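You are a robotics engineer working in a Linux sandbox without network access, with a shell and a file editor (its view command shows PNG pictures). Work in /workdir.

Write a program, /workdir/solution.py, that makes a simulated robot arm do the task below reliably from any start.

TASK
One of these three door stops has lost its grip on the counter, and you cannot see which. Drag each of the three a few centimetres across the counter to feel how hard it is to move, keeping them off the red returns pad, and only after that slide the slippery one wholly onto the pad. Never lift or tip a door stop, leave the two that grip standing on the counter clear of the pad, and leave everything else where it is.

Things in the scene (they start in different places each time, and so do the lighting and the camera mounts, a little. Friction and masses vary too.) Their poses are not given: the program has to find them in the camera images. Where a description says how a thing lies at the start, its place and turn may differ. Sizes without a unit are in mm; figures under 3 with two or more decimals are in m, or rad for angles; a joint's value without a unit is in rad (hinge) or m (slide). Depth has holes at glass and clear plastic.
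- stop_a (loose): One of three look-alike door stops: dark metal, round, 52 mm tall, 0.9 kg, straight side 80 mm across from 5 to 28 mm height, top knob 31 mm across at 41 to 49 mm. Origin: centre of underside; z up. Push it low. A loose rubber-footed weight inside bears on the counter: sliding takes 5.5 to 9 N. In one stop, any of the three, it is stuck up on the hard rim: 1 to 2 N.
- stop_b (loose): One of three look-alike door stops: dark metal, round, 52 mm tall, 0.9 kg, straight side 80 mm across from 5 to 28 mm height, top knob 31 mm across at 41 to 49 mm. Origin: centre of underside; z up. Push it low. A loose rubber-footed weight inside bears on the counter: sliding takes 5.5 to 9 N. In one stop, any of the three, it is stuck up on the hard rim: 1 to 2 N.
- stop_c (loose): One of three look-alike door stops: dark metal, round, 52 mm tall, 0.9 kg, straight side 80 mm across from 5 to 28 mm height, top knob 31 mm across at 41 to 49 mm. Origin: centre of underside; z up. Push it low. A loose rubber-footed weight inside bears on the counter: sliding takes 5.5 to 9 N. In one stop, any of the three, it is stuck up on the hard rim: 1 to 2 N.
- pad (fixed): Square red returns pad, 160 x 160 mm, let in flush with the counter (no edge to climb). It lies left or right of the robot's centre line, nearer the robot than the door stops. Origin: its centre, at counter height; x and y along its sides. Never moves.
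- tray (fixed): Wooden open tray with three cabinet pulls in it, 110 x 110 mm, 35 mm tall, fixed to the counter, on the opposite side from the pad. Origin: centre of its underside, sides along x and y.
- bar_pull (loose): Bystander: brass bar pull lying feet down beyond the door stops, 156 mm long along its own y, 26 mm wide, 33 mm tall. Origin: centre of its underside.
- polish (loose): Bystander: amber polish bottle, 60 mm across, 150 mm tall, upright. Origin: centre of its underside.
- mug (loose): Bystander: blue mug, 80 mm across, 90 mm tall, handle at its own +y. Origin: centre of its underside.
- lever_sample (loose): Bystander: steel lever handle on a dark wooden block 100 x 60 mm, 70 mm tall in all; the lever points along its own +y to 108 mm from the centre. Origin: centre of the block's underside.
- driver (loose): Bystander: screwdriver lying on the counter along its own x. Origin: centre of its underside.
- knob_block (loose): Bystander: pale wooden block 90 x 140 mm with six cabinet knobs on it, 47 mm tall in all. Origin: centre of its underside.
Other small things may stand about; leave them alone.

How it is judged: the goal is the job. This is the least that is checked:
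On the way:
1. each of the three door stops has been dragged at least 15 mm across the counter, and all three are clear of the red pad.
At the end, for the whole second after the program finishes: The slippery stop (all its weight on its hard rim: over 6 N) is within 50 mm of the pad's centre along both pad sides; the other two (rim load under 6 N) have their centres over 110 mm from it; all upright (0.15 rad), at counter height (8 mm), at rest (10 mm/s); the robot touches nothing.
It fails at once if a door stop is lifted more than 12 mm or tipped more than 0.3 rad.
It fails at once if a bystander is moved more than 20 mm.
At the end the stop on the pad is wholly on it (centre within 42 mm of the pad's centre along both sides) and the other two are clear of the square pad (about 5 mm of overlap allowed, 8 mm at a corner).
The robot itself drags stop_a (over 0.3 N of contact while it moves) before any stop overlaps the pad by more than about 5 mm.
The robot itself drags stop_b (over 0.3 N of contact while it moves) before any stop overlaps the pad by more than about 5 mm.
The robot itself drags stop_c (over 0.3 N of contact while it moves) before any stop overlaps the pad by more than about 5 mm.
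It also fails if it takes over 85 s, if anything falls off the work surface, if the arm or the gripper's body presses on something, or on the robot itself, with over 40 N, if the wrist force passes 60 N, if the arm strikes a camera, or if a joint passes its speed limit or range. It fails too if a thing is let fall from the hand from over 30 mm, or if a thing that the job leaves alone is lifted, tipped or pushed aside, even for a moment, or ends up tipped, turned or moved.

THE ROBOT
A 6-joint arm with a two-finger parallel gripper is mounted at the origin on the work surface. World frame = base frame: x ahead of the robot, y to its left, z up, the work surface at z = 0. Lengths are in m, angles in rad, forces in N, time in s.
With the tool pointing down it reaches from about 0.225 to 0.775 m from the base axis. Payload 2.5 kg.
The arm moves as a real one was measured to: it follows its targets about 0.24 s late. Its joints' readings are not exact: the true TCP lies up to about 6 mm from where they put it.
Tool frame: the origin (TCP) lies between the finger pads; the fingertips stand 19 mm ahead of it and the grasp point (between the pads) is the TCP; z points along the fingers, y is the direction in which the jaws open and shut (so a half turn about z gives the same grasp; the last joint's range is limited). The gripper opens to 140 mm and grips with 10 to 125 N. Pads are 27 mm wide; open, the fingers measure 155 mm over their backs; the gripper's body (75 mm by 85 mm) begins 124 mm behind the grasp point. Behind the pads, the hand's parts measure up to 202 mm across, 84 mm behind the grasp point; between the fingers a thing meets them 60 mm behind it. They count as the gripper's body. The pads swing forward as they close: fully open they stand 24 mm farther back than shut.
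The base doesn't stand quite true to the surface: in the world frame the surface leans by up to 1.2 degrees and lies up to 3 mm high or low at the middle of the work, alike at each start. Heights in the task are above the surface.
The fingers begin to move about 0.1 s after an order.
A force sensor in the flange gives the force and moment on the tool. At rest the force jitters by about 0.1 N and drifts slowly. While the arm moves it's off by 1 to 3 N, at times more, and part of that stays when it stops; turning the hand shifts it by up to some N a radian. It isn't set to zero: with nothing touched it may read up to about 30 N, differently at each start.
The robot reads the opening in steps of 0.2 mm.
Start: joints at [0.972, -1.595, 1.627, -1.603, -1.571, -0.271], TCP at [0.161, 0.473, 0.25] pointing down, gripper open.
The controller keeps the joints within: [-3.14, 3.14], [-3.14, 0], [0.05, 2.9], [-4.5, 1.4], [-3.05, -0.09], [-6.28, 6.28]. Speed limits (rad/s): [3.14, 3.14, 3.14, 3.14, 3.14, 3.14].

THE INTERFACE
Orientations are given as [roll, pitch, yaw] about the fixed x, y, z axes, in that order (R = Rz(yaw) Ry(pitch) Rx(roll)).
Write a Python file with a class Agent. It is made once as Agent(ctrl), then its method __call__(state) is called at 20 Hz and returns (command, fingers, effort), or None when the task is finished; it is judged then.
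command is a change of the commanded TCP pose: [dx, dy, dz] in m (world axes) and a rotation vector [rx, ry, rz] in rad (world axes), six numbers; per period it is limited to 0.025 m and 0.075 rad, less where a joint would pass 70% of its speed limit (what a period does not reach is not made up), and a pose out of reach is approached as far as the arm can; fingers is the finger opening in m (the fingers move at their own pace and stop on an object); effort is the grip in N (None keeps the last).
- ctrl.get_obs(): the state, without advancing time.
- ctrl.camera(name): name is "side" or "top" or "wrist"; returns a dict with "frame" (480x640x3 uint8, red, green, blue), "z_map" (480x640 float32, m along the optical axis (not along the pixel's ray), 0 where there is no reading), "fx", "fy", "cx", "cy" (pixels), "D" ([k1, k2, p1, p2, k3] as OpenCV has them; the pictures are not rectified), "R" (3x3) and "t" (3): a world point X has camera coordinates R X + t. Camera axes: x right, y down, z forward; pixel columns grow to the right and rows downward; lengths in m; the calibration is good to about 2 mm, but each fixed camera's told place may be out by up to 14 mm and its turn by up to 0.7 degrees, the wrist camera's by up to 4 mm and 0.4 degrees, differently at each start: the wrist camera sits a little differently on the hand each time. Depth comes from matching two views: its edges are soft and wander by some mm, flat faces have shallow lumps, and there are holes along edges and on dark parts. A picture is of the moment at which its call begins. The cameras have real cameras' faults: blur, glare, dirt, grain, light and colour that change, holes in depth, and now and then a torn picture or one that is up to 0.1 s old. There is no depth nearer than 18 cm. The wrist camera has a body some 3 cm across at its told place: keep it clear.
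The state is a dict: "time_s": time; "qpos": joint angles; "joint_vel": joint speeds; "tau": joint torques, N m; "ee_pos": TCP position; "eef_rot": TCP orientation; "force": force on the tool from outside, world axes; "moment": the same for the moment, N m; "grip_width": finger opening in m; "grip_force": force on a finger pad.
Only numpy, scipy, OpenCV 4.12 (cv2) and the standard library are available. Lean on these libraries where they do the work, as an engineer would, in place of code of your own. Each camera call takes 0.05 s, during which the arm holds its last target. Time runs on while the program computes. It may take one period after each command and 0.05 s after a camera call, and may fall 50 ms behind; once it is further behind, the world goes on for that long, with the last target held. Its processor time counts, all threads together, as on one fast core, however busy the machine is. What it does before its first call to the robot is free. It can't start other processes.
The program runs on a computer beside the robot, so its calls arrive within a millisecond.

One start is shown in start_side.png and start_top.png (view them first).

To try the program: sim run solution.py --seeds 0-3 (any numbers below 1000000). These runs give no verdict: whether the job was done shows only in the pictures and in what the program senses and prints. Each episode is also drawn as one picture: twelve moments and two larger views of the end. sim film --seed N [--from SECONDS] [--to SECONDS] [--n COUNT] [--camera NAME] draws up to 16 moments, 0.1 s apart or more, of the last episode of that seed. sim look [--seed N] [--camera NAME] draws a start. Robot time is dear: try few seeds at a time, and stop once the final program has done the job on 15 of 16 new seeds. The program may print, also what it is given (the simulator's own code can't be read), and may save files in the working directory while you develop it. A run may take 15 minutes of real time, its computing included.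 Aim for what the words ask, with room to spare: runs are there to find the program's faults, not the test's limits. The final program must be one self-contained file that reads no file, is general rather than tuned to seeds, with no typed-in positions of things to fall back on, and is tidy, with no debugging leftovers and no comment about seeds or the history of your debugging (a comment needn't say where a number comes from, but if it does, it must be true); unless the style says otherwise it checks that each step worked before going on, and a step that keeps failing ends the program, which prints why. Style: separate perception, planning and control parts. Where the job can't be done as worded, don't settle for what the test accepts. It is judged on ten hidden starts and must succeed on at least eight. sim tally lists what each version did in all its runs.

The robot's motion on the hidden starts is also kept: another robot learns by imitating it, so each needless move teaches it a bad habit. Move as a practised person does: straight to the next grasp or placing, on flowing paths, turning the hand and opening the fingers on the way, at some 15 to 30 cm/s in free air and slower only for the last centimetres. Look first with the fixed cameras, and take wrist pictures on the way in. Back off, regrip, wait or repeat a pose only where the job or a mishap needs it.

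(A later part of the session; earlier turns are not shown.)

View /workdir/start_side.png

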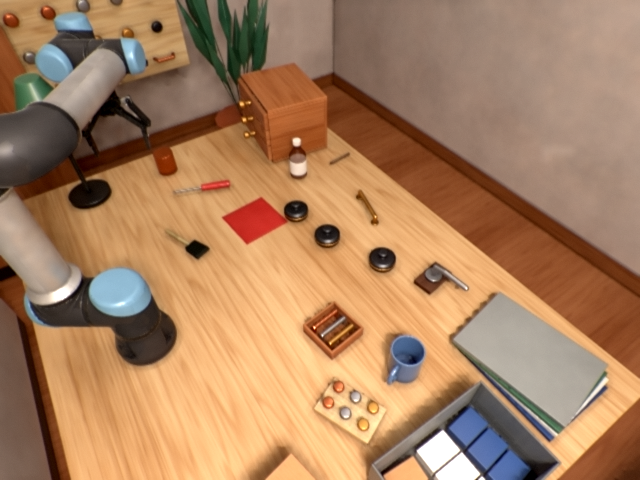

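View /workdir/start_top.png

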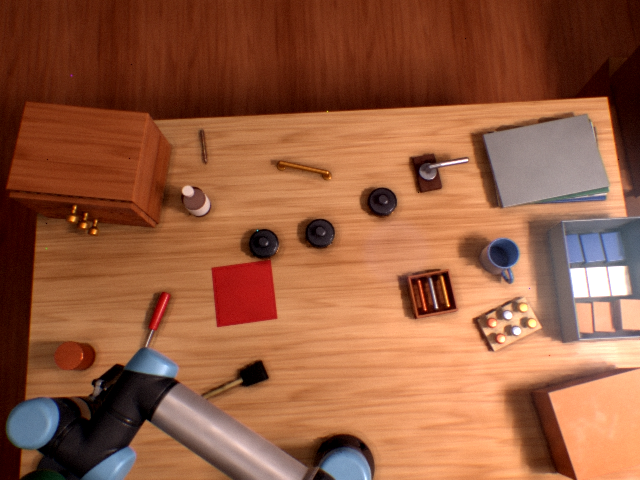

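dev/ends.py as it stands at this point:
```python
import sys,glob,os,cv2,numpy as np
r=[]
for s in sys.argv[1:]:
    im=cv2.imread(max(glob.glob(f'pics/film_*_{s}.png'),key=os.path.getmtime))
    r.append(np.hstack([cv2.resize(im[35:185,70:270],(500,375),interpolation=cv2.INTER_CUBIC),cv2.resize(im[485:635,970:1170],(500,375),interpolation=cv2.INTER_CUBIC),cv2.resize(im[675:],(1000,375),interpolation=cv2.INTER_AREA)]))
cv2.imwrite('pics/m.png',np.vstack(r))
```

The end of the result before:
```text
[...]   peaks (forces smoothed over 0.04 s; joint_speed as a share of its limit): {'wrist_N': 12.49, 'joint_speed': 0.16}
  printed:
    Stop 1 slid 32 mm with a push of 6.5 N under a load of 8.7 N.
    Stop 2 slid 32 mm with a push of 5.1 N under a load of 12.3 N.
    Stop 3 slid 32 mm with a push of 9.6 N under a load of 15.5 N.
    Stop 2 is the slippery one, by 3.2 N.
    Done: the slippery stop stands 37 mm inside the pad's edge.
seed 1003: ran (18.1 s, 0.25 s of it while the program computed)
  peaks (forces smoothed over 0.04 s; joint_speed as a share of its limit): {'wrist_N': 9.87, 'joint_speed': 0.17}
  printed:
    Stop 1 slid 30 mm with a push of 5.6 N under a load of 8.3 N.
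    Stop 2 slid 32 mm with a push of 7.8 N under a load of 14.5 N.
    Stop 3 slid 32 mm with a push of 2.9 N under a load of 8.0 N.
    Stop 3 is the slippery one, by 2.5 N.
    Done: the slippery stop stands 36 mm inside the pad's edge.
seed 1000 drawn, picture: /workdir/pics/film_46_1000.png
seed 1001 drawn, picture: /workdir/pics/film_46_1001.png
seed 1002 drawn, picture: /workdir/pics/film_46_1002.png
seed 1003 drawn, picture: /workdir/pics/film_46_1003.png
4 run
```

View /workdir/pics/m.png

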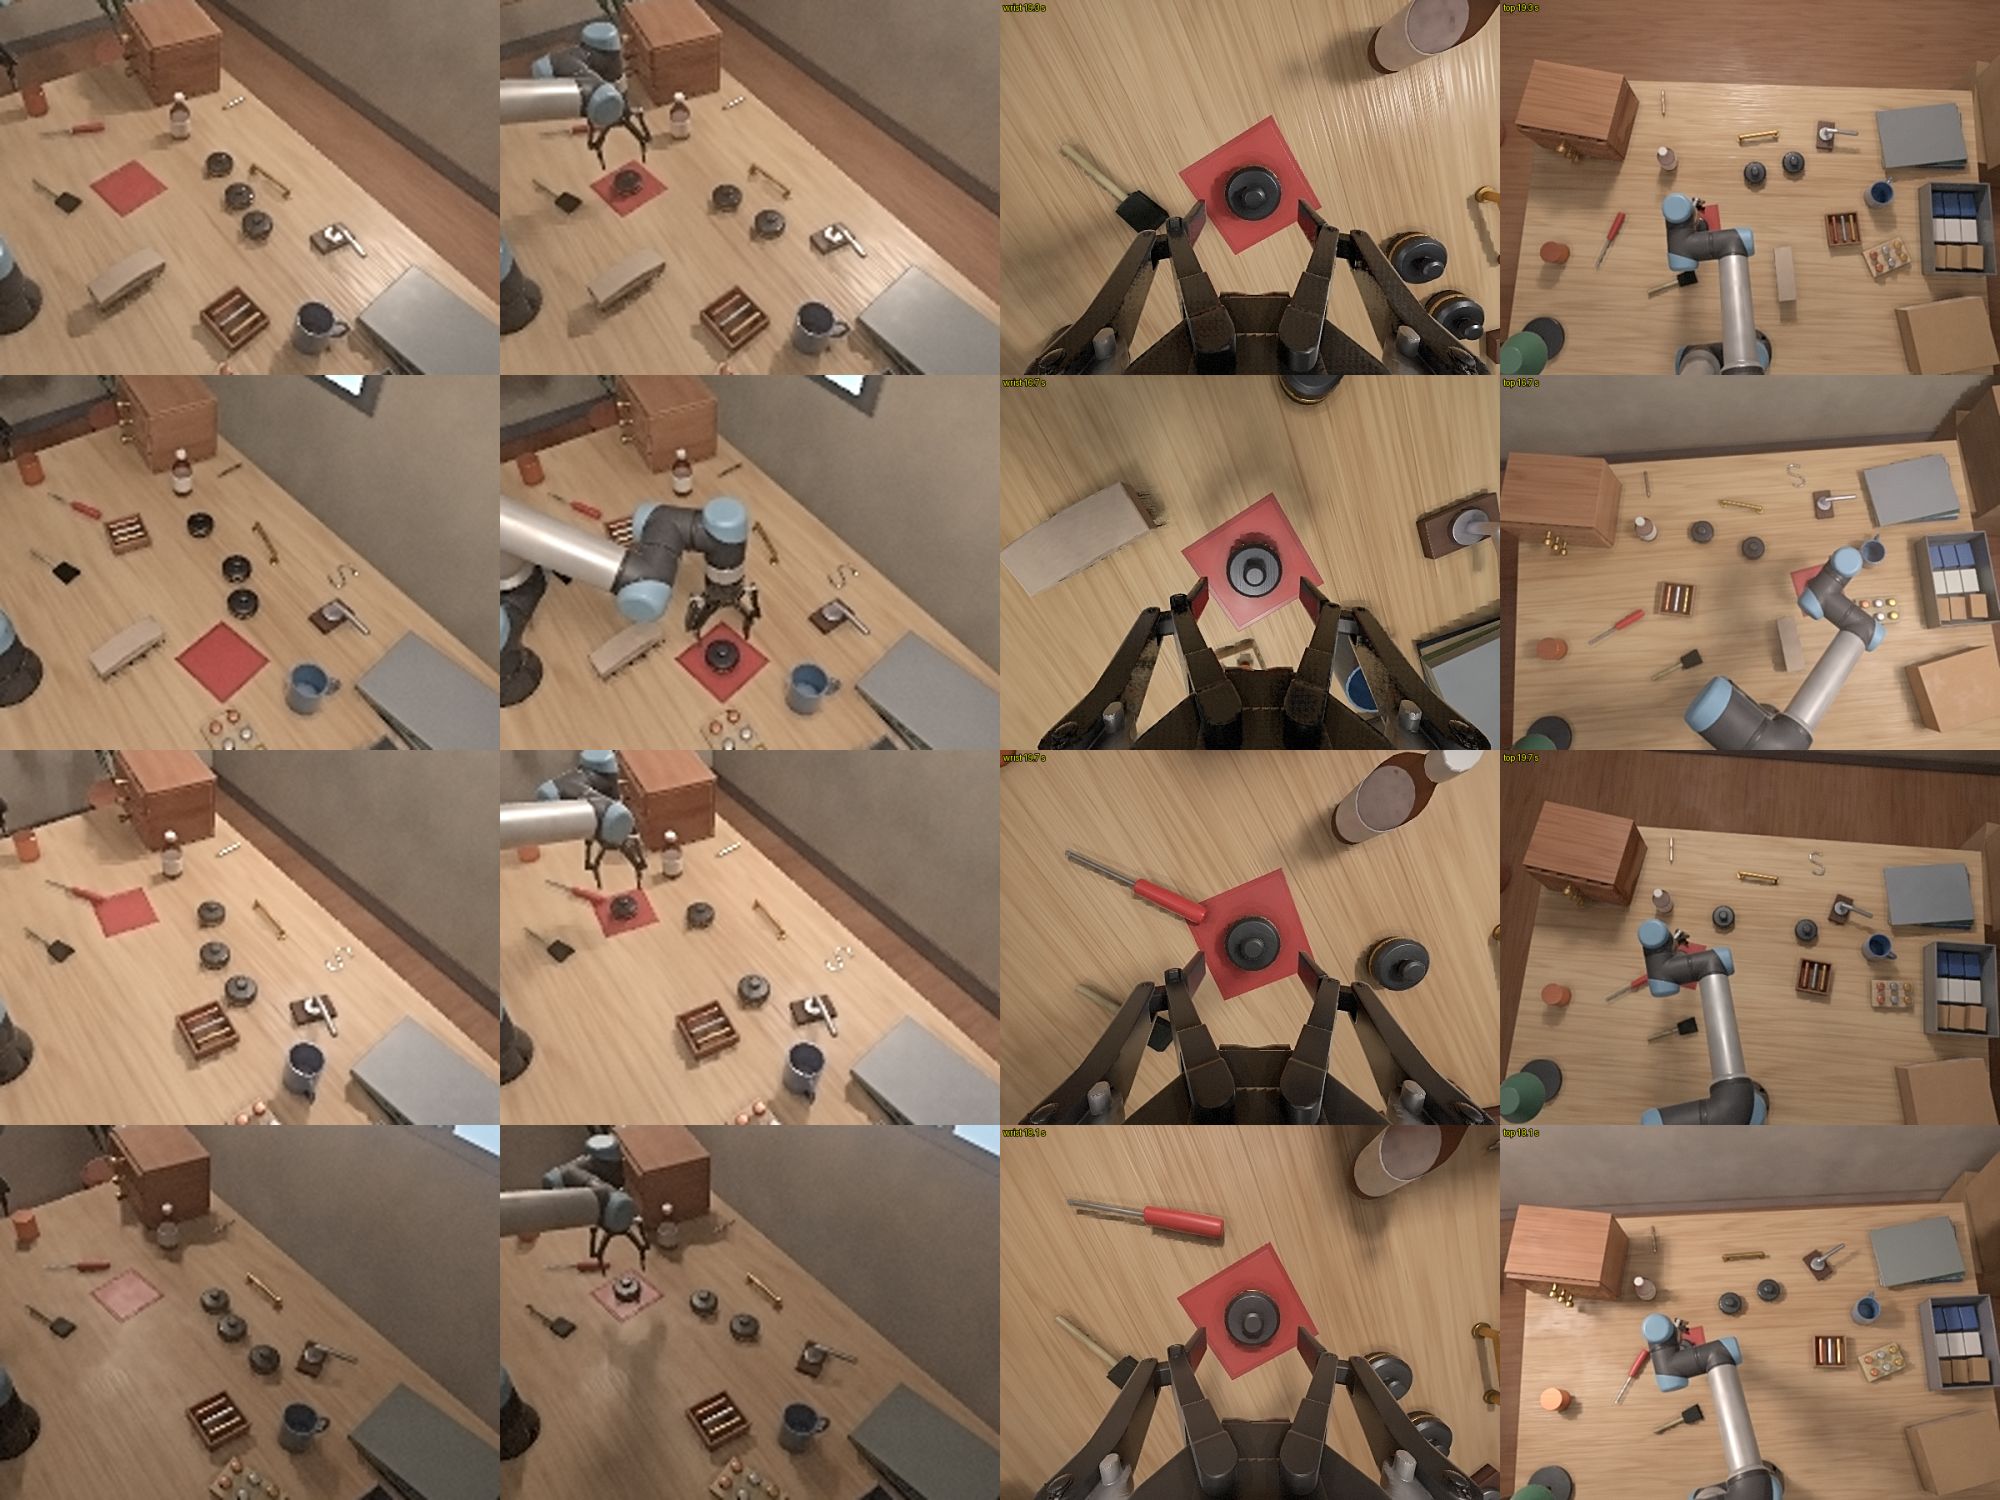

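```bash
cd /workdir; sim run solution.py --seeds 1004-1009 | grep -v "drawn\|printed"; python3 dev/ends.py 1004 1005 1006 1007 1008 1009
```

View /workdir/pics/m.png

```text
seed 1004: ran (19.5 s, 0.35 s of it while the program computed)
  peaks (forces smoothed over 0.04 s; joint_speed as a share of its limit): {'wrist_N': 11.57, 'joint_speed': 0.17}
    Stop 1 slid 32 mm with a push of 9.0 N under a load of 14.4 N.
    Stop 2 slid 32 mm with a push of 5.8 N under a load of 13.4 N.
    Stop 3 slid 30 mm with a push of 6.3 N under a load of 8.2 N.
    Stop 2 is the slippery one, by 2.8 N.
    Done: the slippery stop stands 37 mm inside the pad's edge.
seed 1005: ran (20.29 s, 0.49 s of it while the program computed)
  peaks (forces smoothed over 0.04 s; joint_speed as a share of its limit): {'wrist_N': 8.52, 'joint_speed': 0.31}
    Stop 1 slid 30 mm with a push of 6.0 N under a load of 7.9 N.
    Stop 2 slid 32 mm with a push of 5.2 N under a load of 12.8 N.
    Stop 3 slid 32 mm with a push of 5.3 N under a load of 7.2 N.
    Stop 2 is the slippery one, by 2.4 N.
    Done: the slippery stop stands 39 mm inside the pad's edge.
seed 1006: ran (19.69 s, 0.34 s of it while the program computed)
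  peaks (forces smoothed over 0.04 s; joint_speed as a share of its limit): {'wrist_N': 9.97, 'joint_speed': 0.34}
    Stop 1 slid 33 mm with a push of 7.0 N under a load of 12.9 N.
    Stop 2 slid 32 mm with a push of 3.1 N under a load of 8.5 N.
    Stop 3 slid 33 mm with a push of 5.6 N under a load of 8.0 N.
    Stop 2 is the slippery one, by 2.4 N.
    Done: the slippery stop stands 38 mm inside the pad's edge.
seed 1007: ran (18.31 s, 0.36 s of it while the program computed)
  peaks (forces smoothed over 0.04 s; joint_speed as a share of its limit): {'wrist_N': 13.13, 'joint_speed': 0.21}
    Stop 3 slid 32 mm with a push of 10.2 N under a load of 17.1 N.
    Stop 2 slid 30 mm with a push of 6.3 N under a load of 8.4 N.
    Stop 1 slid 32 mm with a push of 3.5 N under a load of 8.7 N.
    Stop 1 is the slippery one, by 3.3 N.
    Done: the slippery stop stands 38 mm inside the pad's edge.
seed 1008: ran (16.25 s, 0.2 s of it while the program computed)
  peaks (forces smoothed over 0.04 s; joint_speed as a share of its limit): {'wrist_N': 11.64, 'joint_speed': 0.2}
    Stop 1 slid 32 mm with a push of 9.3 N under a load of 15.7 N.
    Stop 2 slid 32 mm with a push of 5.5 N under a load of 7.9 N.
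    Stop 3 slid 30 mm with a push of 3.3 N under a load of 7.7 N.
    Stop 3 is the slippery one, by 2.6 N.
    Done: the slippery stop stands 38 mm inside the pad's edge.
seed 1009: ran (19.78 s, 0.23 s of it while the program computed)
  peaks (forces smoothed over 0.04 s; joint_speed as a share of its limit): {'wrist_N': 12.72, 'joint_speed': 0.17}
    Stop 1 slid 29 mm with a push of 5.2 N under a load of 7.2 N.
    Stop 2 slid 30 mm with a push of 3.0 N under a load of 8.6 N.
    Stop 3 slid 32 mm with a push of 7.5 N under a load of 14.8 N.
    Stop 2 is the slippery one, by 2.4 N.
    Done: the slippery stop stands 39 mm inside the pad's edge.
6 run
```

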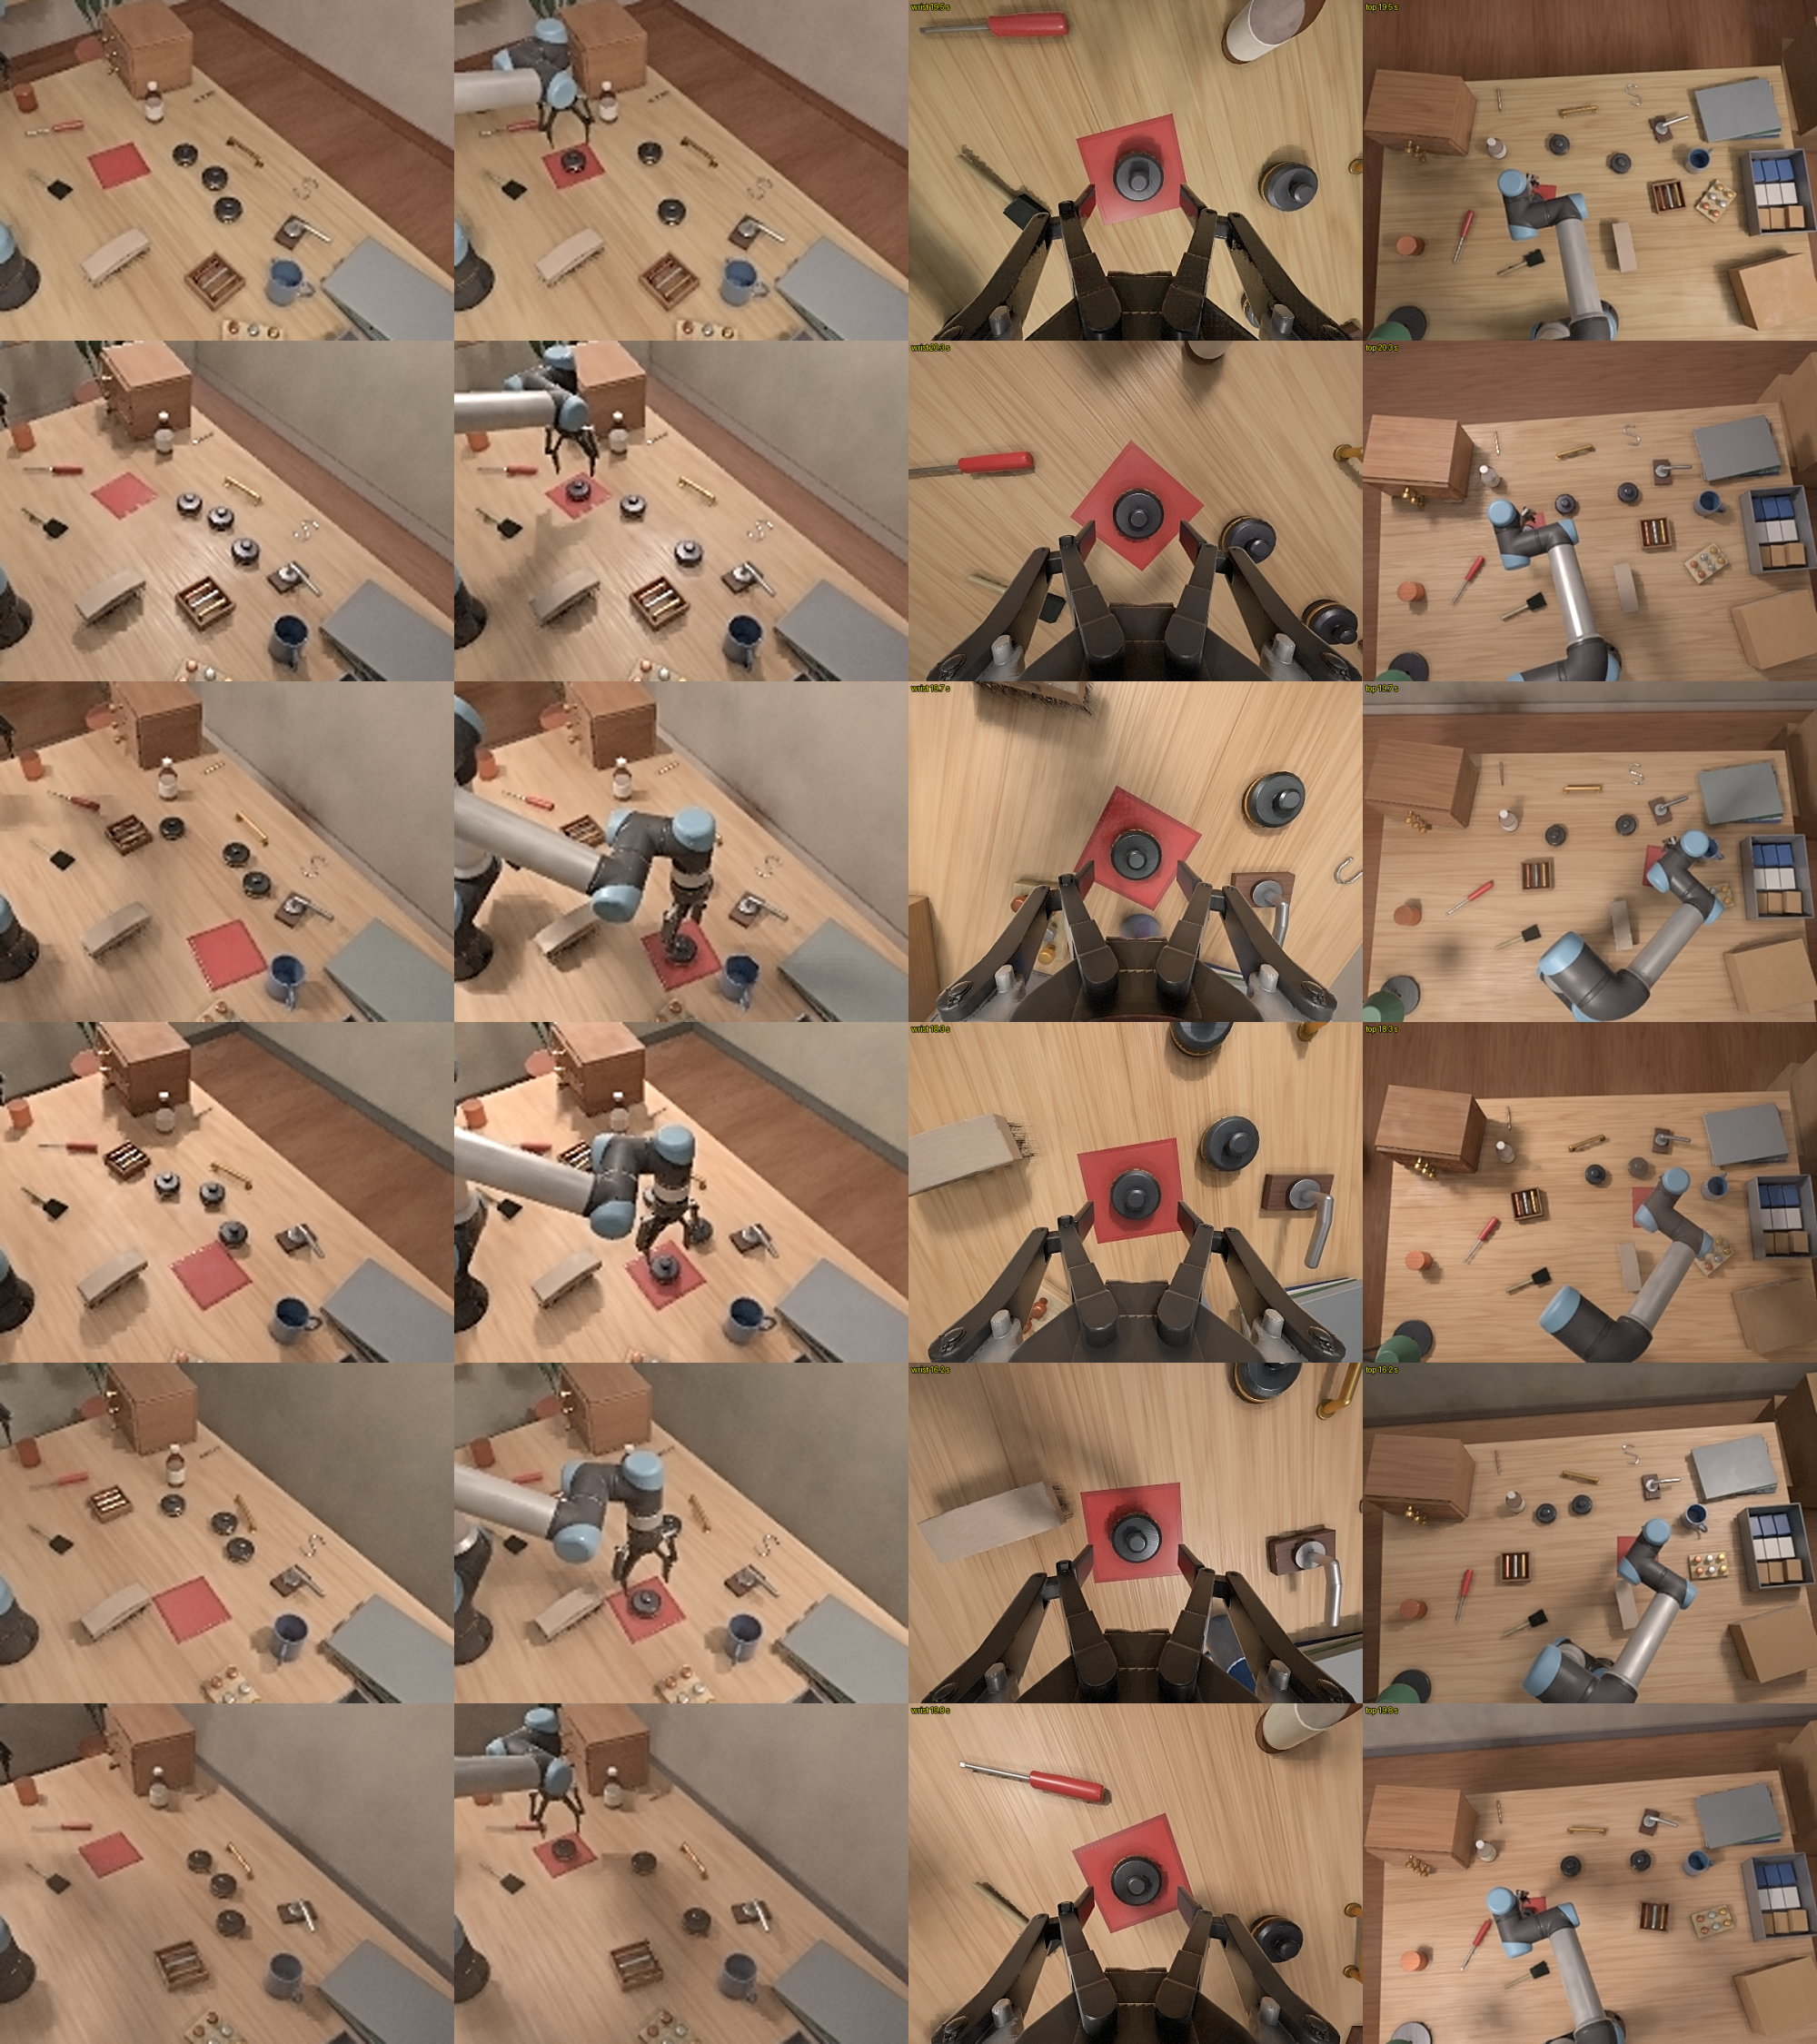

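```bash
cd /workdir; sim run solution.py --seeds 1010-1015 | grep -v "drawn\|printed"; python3 dev/ends.py 1010 1011 1012 1013 1014 1015; md5sum solution.py; sim tally solution.py | tail -25; sim look --seed 1007 --camera top
```

View /workdir/pics/m.png

View /workdir/pics/look_1007.png

```text
seed 1010: ran (19.23 s, 0.53 s of it while the program computed)
  peaks (forces smoothed over 0.04 s; joint_speed as a share of its limit): {'wrist_N': 12.51, 'joint_speed': 0.16}
    Stop 1 slid 32 mm with a push of 5.7 N under a load of 13.4 N.
    Stop 2 slid 32 mm with a push of 6.1 N under a load of 8.0 N.
    Stop 3 slid 32 mm with a push of 9.7 N under a load of 16.6 N.
    Stop 1 is the slippery one, by 2.6 N.
    Done: the slippery stop stands 38 mm inside the pad's edge.
seed 1011: ran (20.67 s, 0.23 s of it while the program computed)
  peaks (forces smoothed over 0.04 s; joint_speed as a share of its limit): {'wrist_N': 12.32, 'joint_speed': 0.17}
    Stop 1 slid 30 mm with a push of 3.4 N under a load of 8.9 N.
    Stop 2 slid 30 mm with a push of 5.7 N under a load of 7.9 N.
    Stop 3 slid 29 mm with a push of 5.7 N under a load of 8.3 N.
    Stop 1 is the slippery one, by 2.5 N.
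    Done: the slippery stop stands 38 mm inside the pad's edge.
seed 1012: ran (19.14 s, 0.29 s of it while the program computed)
  peaks (forces smoothed over 0.04 s; joint_speed as a share of its limit): {'wrist_N': 10.43, 'joint_speed': 0.29}
    Stop 1 slid 32 mm with a push of 7.7 N under a load of 13.9 N.
    Stop 2 slid 32 mm with a push of 3.5 N under a load of 8.9 N.
    Stop 3 slid 32 mm with a push of 5.7 N under a load of 8.1 N.
    Stop 2 is the slippery one, by 2.2 N.
    Done: the slippery stop stands 10 mm inside the pad's edge.
seed 1013: ran (19.36 s, 0.21 s of it while the program computed)
  peaks (forces smoothed over 0.04 s; joint_speed as a share of its limit): {'wrist_N': 9.16, 'joint_speed': 0.46}
    Stop 1 slid 30 mm with a push of 5.7 N under a load of 8.4 N.
    Stop 2 slid 30 mm with a push of 3.1 N under a load of 8.8 N.
    Stop 3 slid 29 mm with a push of 5.6 N under a load of 8.3 N.
    Stop 2 is the slippery one, by 2.6 N.
    Done: the slippery stop stands 37 mm inside the pad's edge.
seed 1014: ran (19.1 s, 0.2 s of it while the program computed)
  peaks (forces smoothed over 0.04 s; joint_speed as a share of its limit): {'wrist_N': 10.54, 'joint_speed': 0.15}
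    Stop 1 slid 33 mm with a push of 7.3 N under a load of 13.4 N.
    Stop 2 slid 32 mm with a push of 2.7 N under a load of 7.6 N.
    Stop 3 slid 32 mm with a push of 7.6 N under a load of 14.6 N.
    Stop 2 is the slippery one, by 2.4 N.
    Done: the slippery stop stands 37 mm inside the pad's edge.
seed 1015: ran (13.86 s, 0.36 s of it while the program computed)
  peaks (forces smoothed over 0.04 s; joint_speed as a share of its limit): {'wrist_N': 12.59, 'joint_speed': 0.18}
    Stop 1 slid 32 mm with a push of 5.9 N under a load of 7.8 N.
    Stop 2 slid 33 mm with a push of 9.9 N under a load of 17.3 N.
    Stop 3 slid 32 mm with a push of 5.7 N under a load of 13.5 N.
    Stop 3 is the slippery one, by 2.6 N.
    Stopped: there is no clear way from the slippery stop to the pad.
6 run
7e65657a136ab8dabf58325240e19350  solution.py
version 1, dev/cap.py: 2 runs, on seeds 0-1; peak wrist force 1 N, highest fall 0 mm, largest shift of a thing to be left alone 0 mm
version 2, dev/cap2.py: 24 runs, on seeds 10-33; peak wrist force 0 N, highest fall 0 mm, largest shift of a thing to be left alone 0 mm
version 3, dev/exp1.py: 1 runs, on seeds 20; peak wrist force 24 N, highest fall 0 mm, largest shift of a thing to be left alone 29 mm
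version 4, dev/exp2.py: 1 runs, on seeds 20; peak wrist force 6 N, highest fall 0 mm, largest shift of a thing to be left alone 31 mm
version 5, dev/logged.py: 1 runs, on seeds 10; peak wrist force 11 N, highest fall 0 mm, largest shift of a thing to be left alone 292 mm
version 6, dev/logged.py: 4 runs, on seeds 11-14; peak wrist force 15 N, highest fall 0 mm, largest shift of a thing to be left alone 482 mm
version 7, dev/logged.py: 4 runs, on seeds 0,15,22,31; peak wrist force 13 N, highest fall 0 mm, largest shift of a thing to be left alone 367 mm
version 8, dev/logged.py: 4 runs, on seeds 3,21,23,31; peak wrist force 15 N, highest fall 0 mm, largest shift of a thing to be left alone 336 mm
version 9, dev/fault.py: 1 runs, on seeds 14; peak wrist force 13 N, highest fall 0 mm, largest shift of a thing to be left alone 381 mm
version 10, solution.py as it stands: 16 runs, on seeds 1000-1015; peak wrist force 13 N, highest fall 0 mm, largest shift of a thing to be left alone 453 mm
picture: /workdir/pics/look_7.png
```

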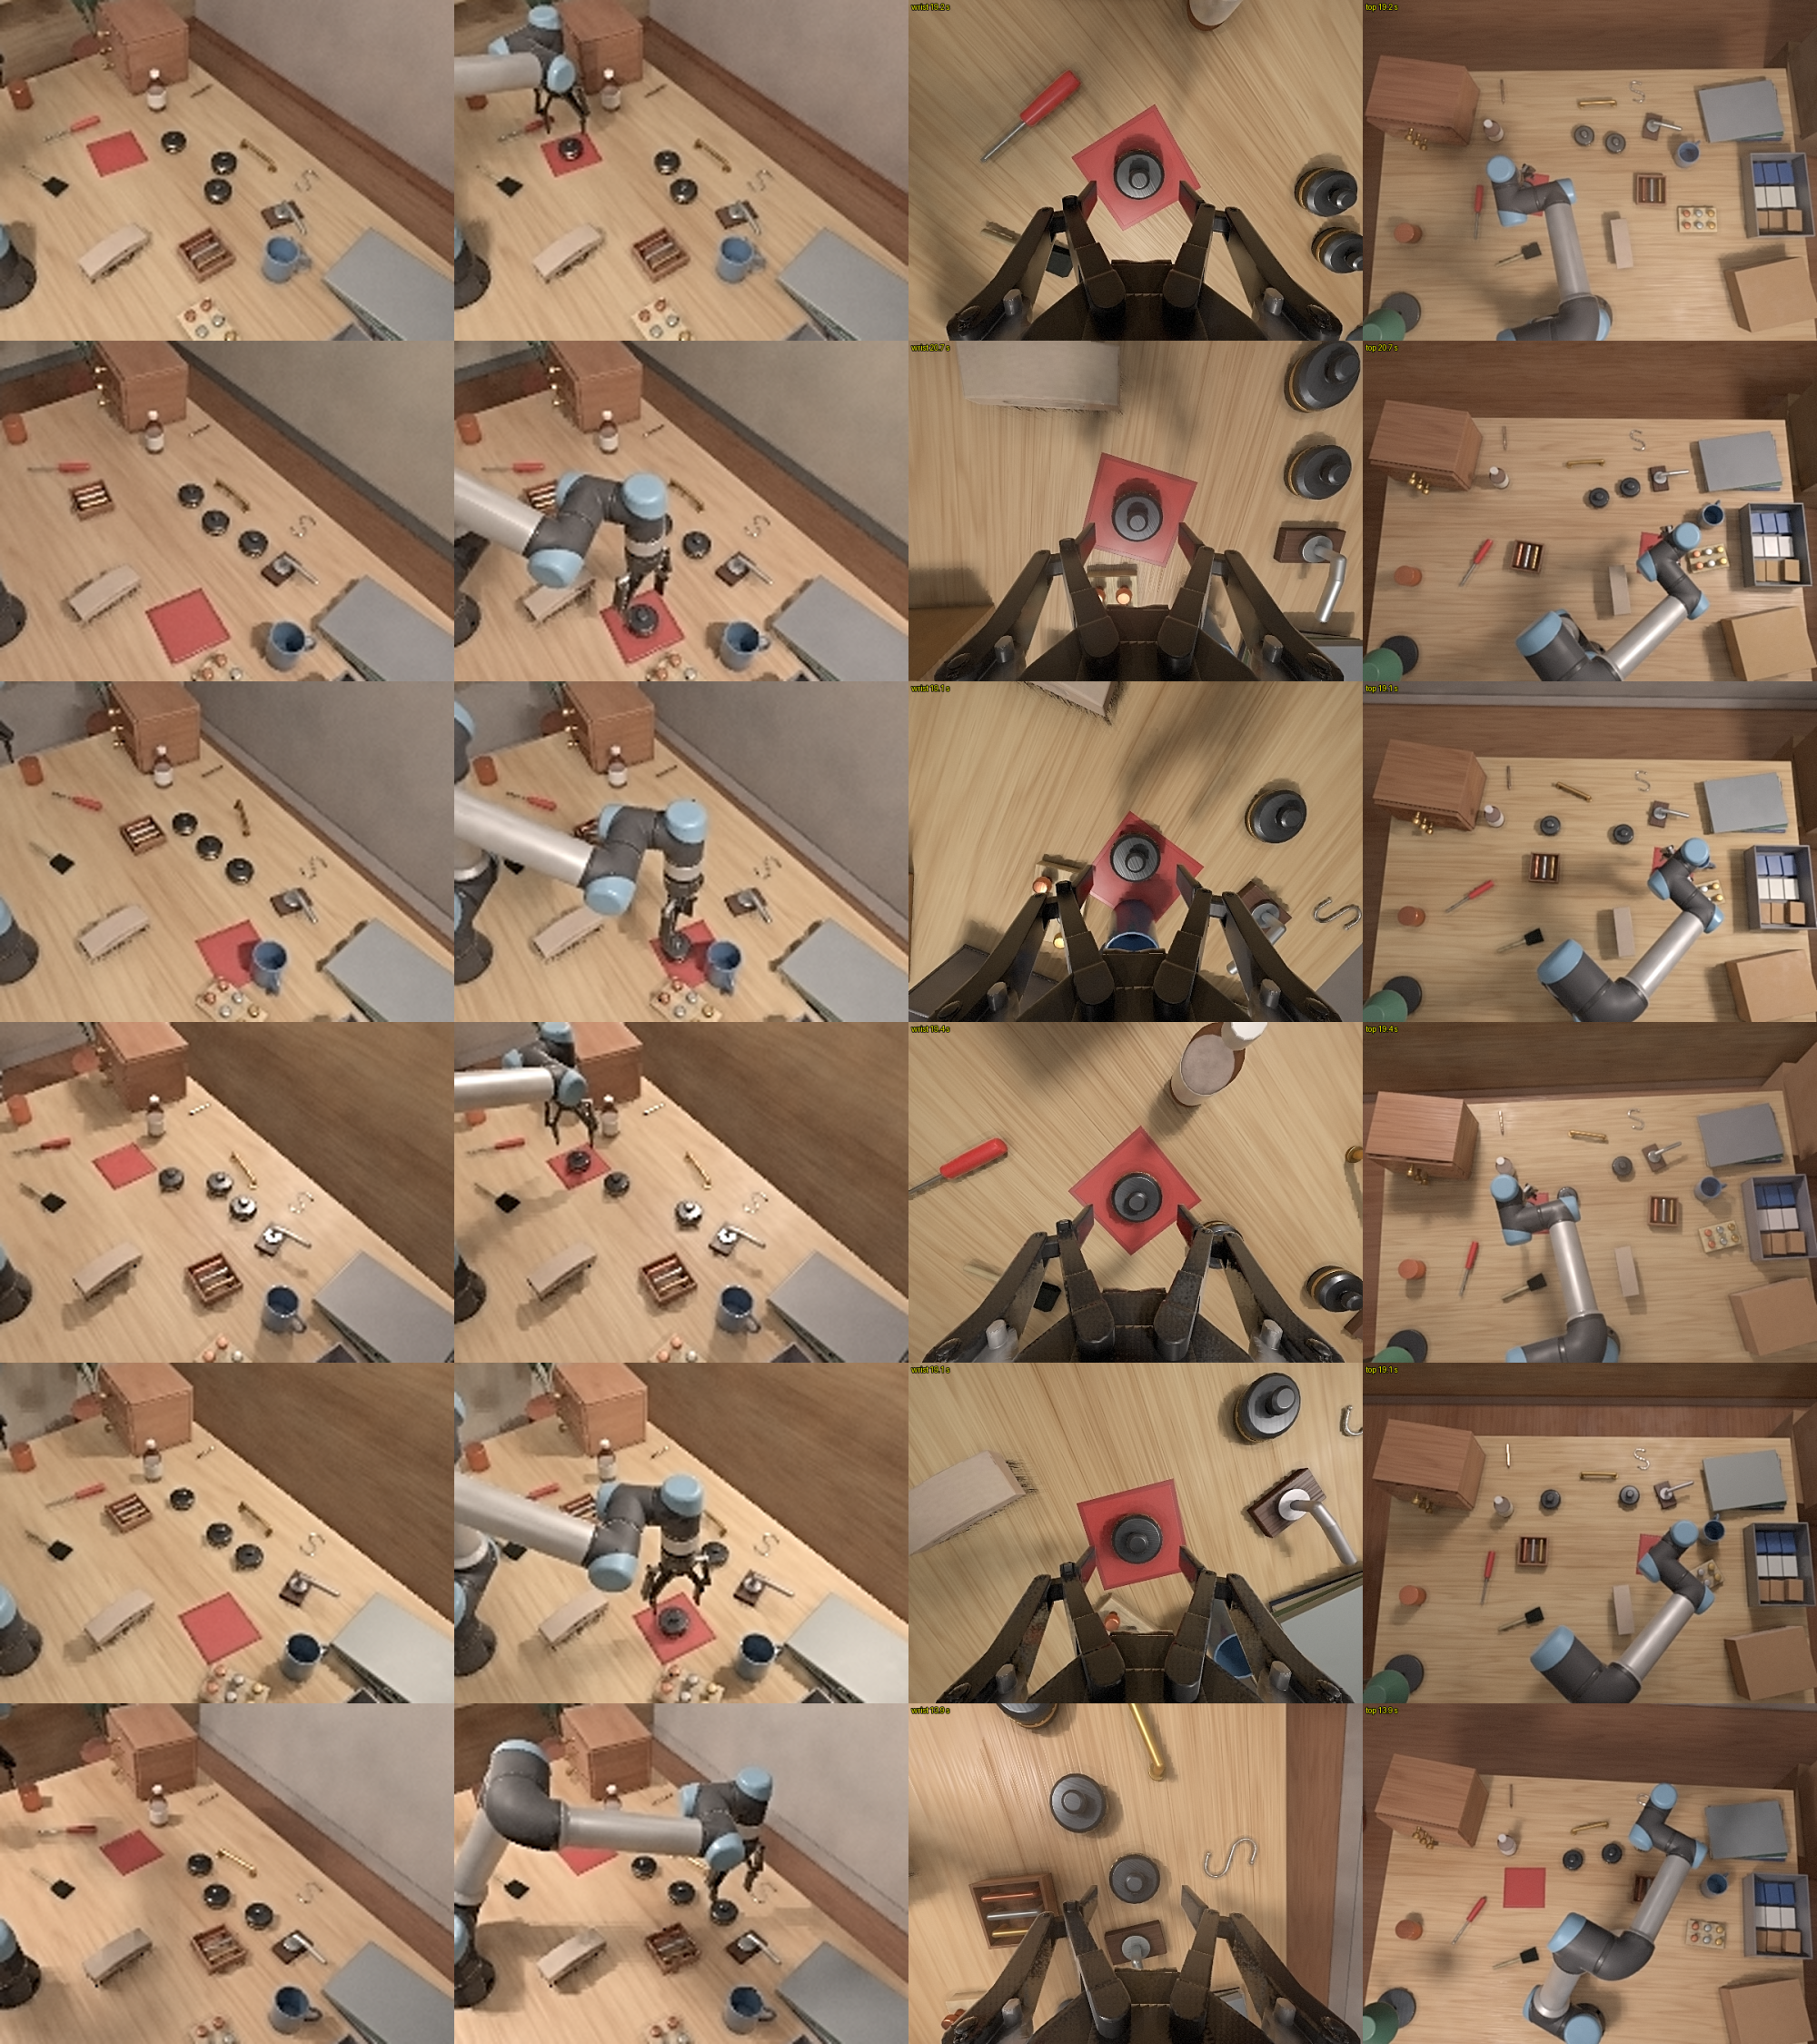

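```text
The path /workdir/pics/look_1007.png does not exist. Please provide a valid path.
```

```bash
cd /workdir; python3 - <<'E'
import pickle,numpy as np
for s in (10,11,12,13,14,0,15,22,3,21,23,31):
    d=pickle.load(open(f'data/seed{s}.pkl','rb')); first={}
    for t,i,tag,p,v,pl,dbg in d['S']:
        if pl is not None and first.get(i,(tag,))[0]==tag: first[i]=(tag,pl)
    print(s,[round(1000*np.linalg.norm(d['stops'][i]-first[i][1][:2])) for i in range(3)])
E
sim look --seed 1015 --camera top
```

View /workdir/pics/look_7.png

View /workdir/pics/look_8.png

```text
10 [29, 29, 293]
11 [29, 480, 29]
12 [30, 343, 29]
13 [29, 196, 29]
14 [29, 29, 380]
0 [32, 310, 32]
15 [33, 369, 32]
22 [337, 48, 32]
3 [33, 261, 32]
21 [33, 33, 335]
23 [32, 249, 46]
31 [32, 294, 33]
picture: /workdir/pics/look_8.png
```

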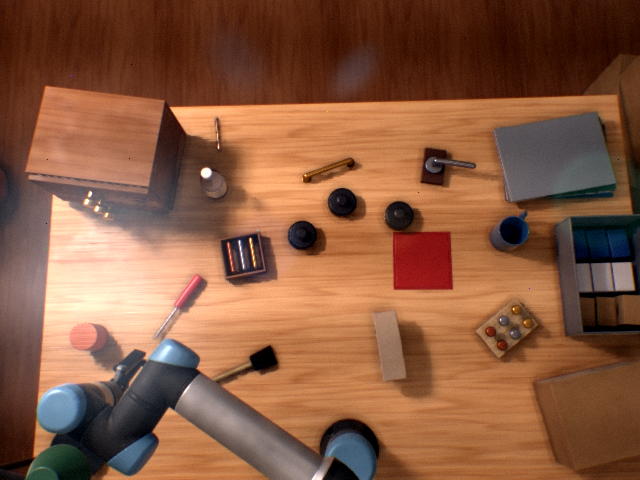

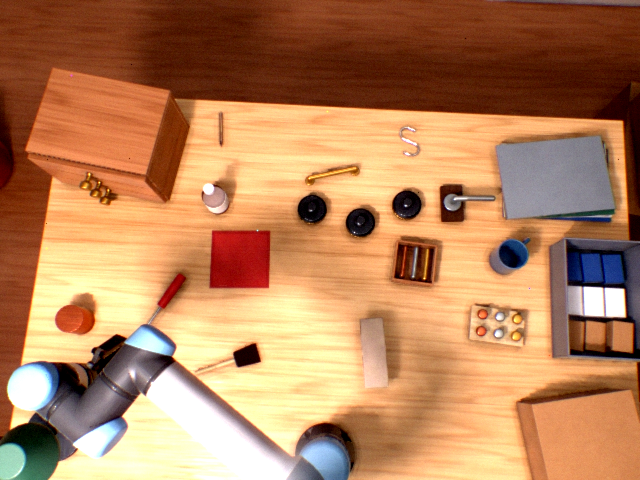

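```bash
cd /workdir; python3 - <<'E'
import ast,re
s=open('solution.py').read(); t=ast.parse(s)
names=[n.name for n in ast.walk(t) if isinstance(n,(ast.FunctionDef,ast.ClassDef))]+re.findall(r'^\s*([A-Z_]{3,}) =',s,re.M)+[a.asname or a.name for n in ast.walk(t) if isinstance(n,(ast.Import,ast.ImportFrom)) for a in n.names]
print('unused:',[n for n in set(names) if len(re.findall(r'\b'+n+r'\b',s))<2], 'lines',s.count('\n'), 'file io:',re.findall(r'\bopen\(|pickle|np\.load',s))
E
grep -n "#" solution.py; md5sum solution.py; rm -rf data
```

```text
unused: ['__call__', 'Agent'] lines 1162 file io: []
25:STOP_SHOULDER = 0.028       # top of a stop's straight side
30:REACH = (0.26, 0.76)        # the part of the arm's reach that is used
31:OPEN = 0.100                # opening with which the fingers straddle a stop
34:TIP_AHEAD = 0.008           # fingertips ahead of the TCP at that opening
35:WORK_HEIGHT = 0.021         # TCP over the counter while a stop is moved
36:RISE_HEIGHT = 0.055         # the hand leaves a stop straight up to this height
37:DROP_HEIGHT = 0.080         # and comes straight down on the next from this one
66:# ------------------------------------------------------------------ perception
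307:    FINGERS = 0.225         # what is less than this far below the camera may be a finger
308:    STOP_SEEN = 0.0417      # radius that a stop seems to have, with the depth's soft edges
373:    place: np.ndarray       # centre of a stop's underside
374:    speed: float            # of the hand when the picture was taken
389:        self.view = None        # the last picture that bears out the place, once that is sure
449:        slope_weight = 0.1      # heights felt far apart outweigh the slope within one picture
468:        stiffness = 0.1         # keeps the turn small while the ties lie close together
480:    LEVER = 0.30            # wrist moment per N of push at the fingertips, as measured
485:        self.touching = []      # rows of: place along the push, push, downward load
529:# -------------------------------------------------------------------- planning
583:TURN_COST, TRAVEL_COST = 1.0, 4.0       # per rad and per m
810:# --------------------------------------------------------------------- control
813:GRIP = 15.0                 # N
814:HOLD_DOWN = 3.0             # N with which a pinched stop is kept on the counter
815:CLEAR_LEAD = 1.0            # N by which the slippery stop must be easier than the next
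912:        self.correction = np.zeros(3)       # of the wrist camera's told place
913:        self.ease_back = np.zeros(2)        # how to get the finger off the stop it last pushed
923:    # ---- the job
986:        if in_hand:         # closing the fingers will centre it
1011:    # ---- its steps
1041:            # The gate is the height below which the hand goes only when sure of the stop.
1116:        path = on_counter(scene, route)     # then made to start exactly where the hand is
7e65657a136ab8dabf58325240e19350  solution.py
```

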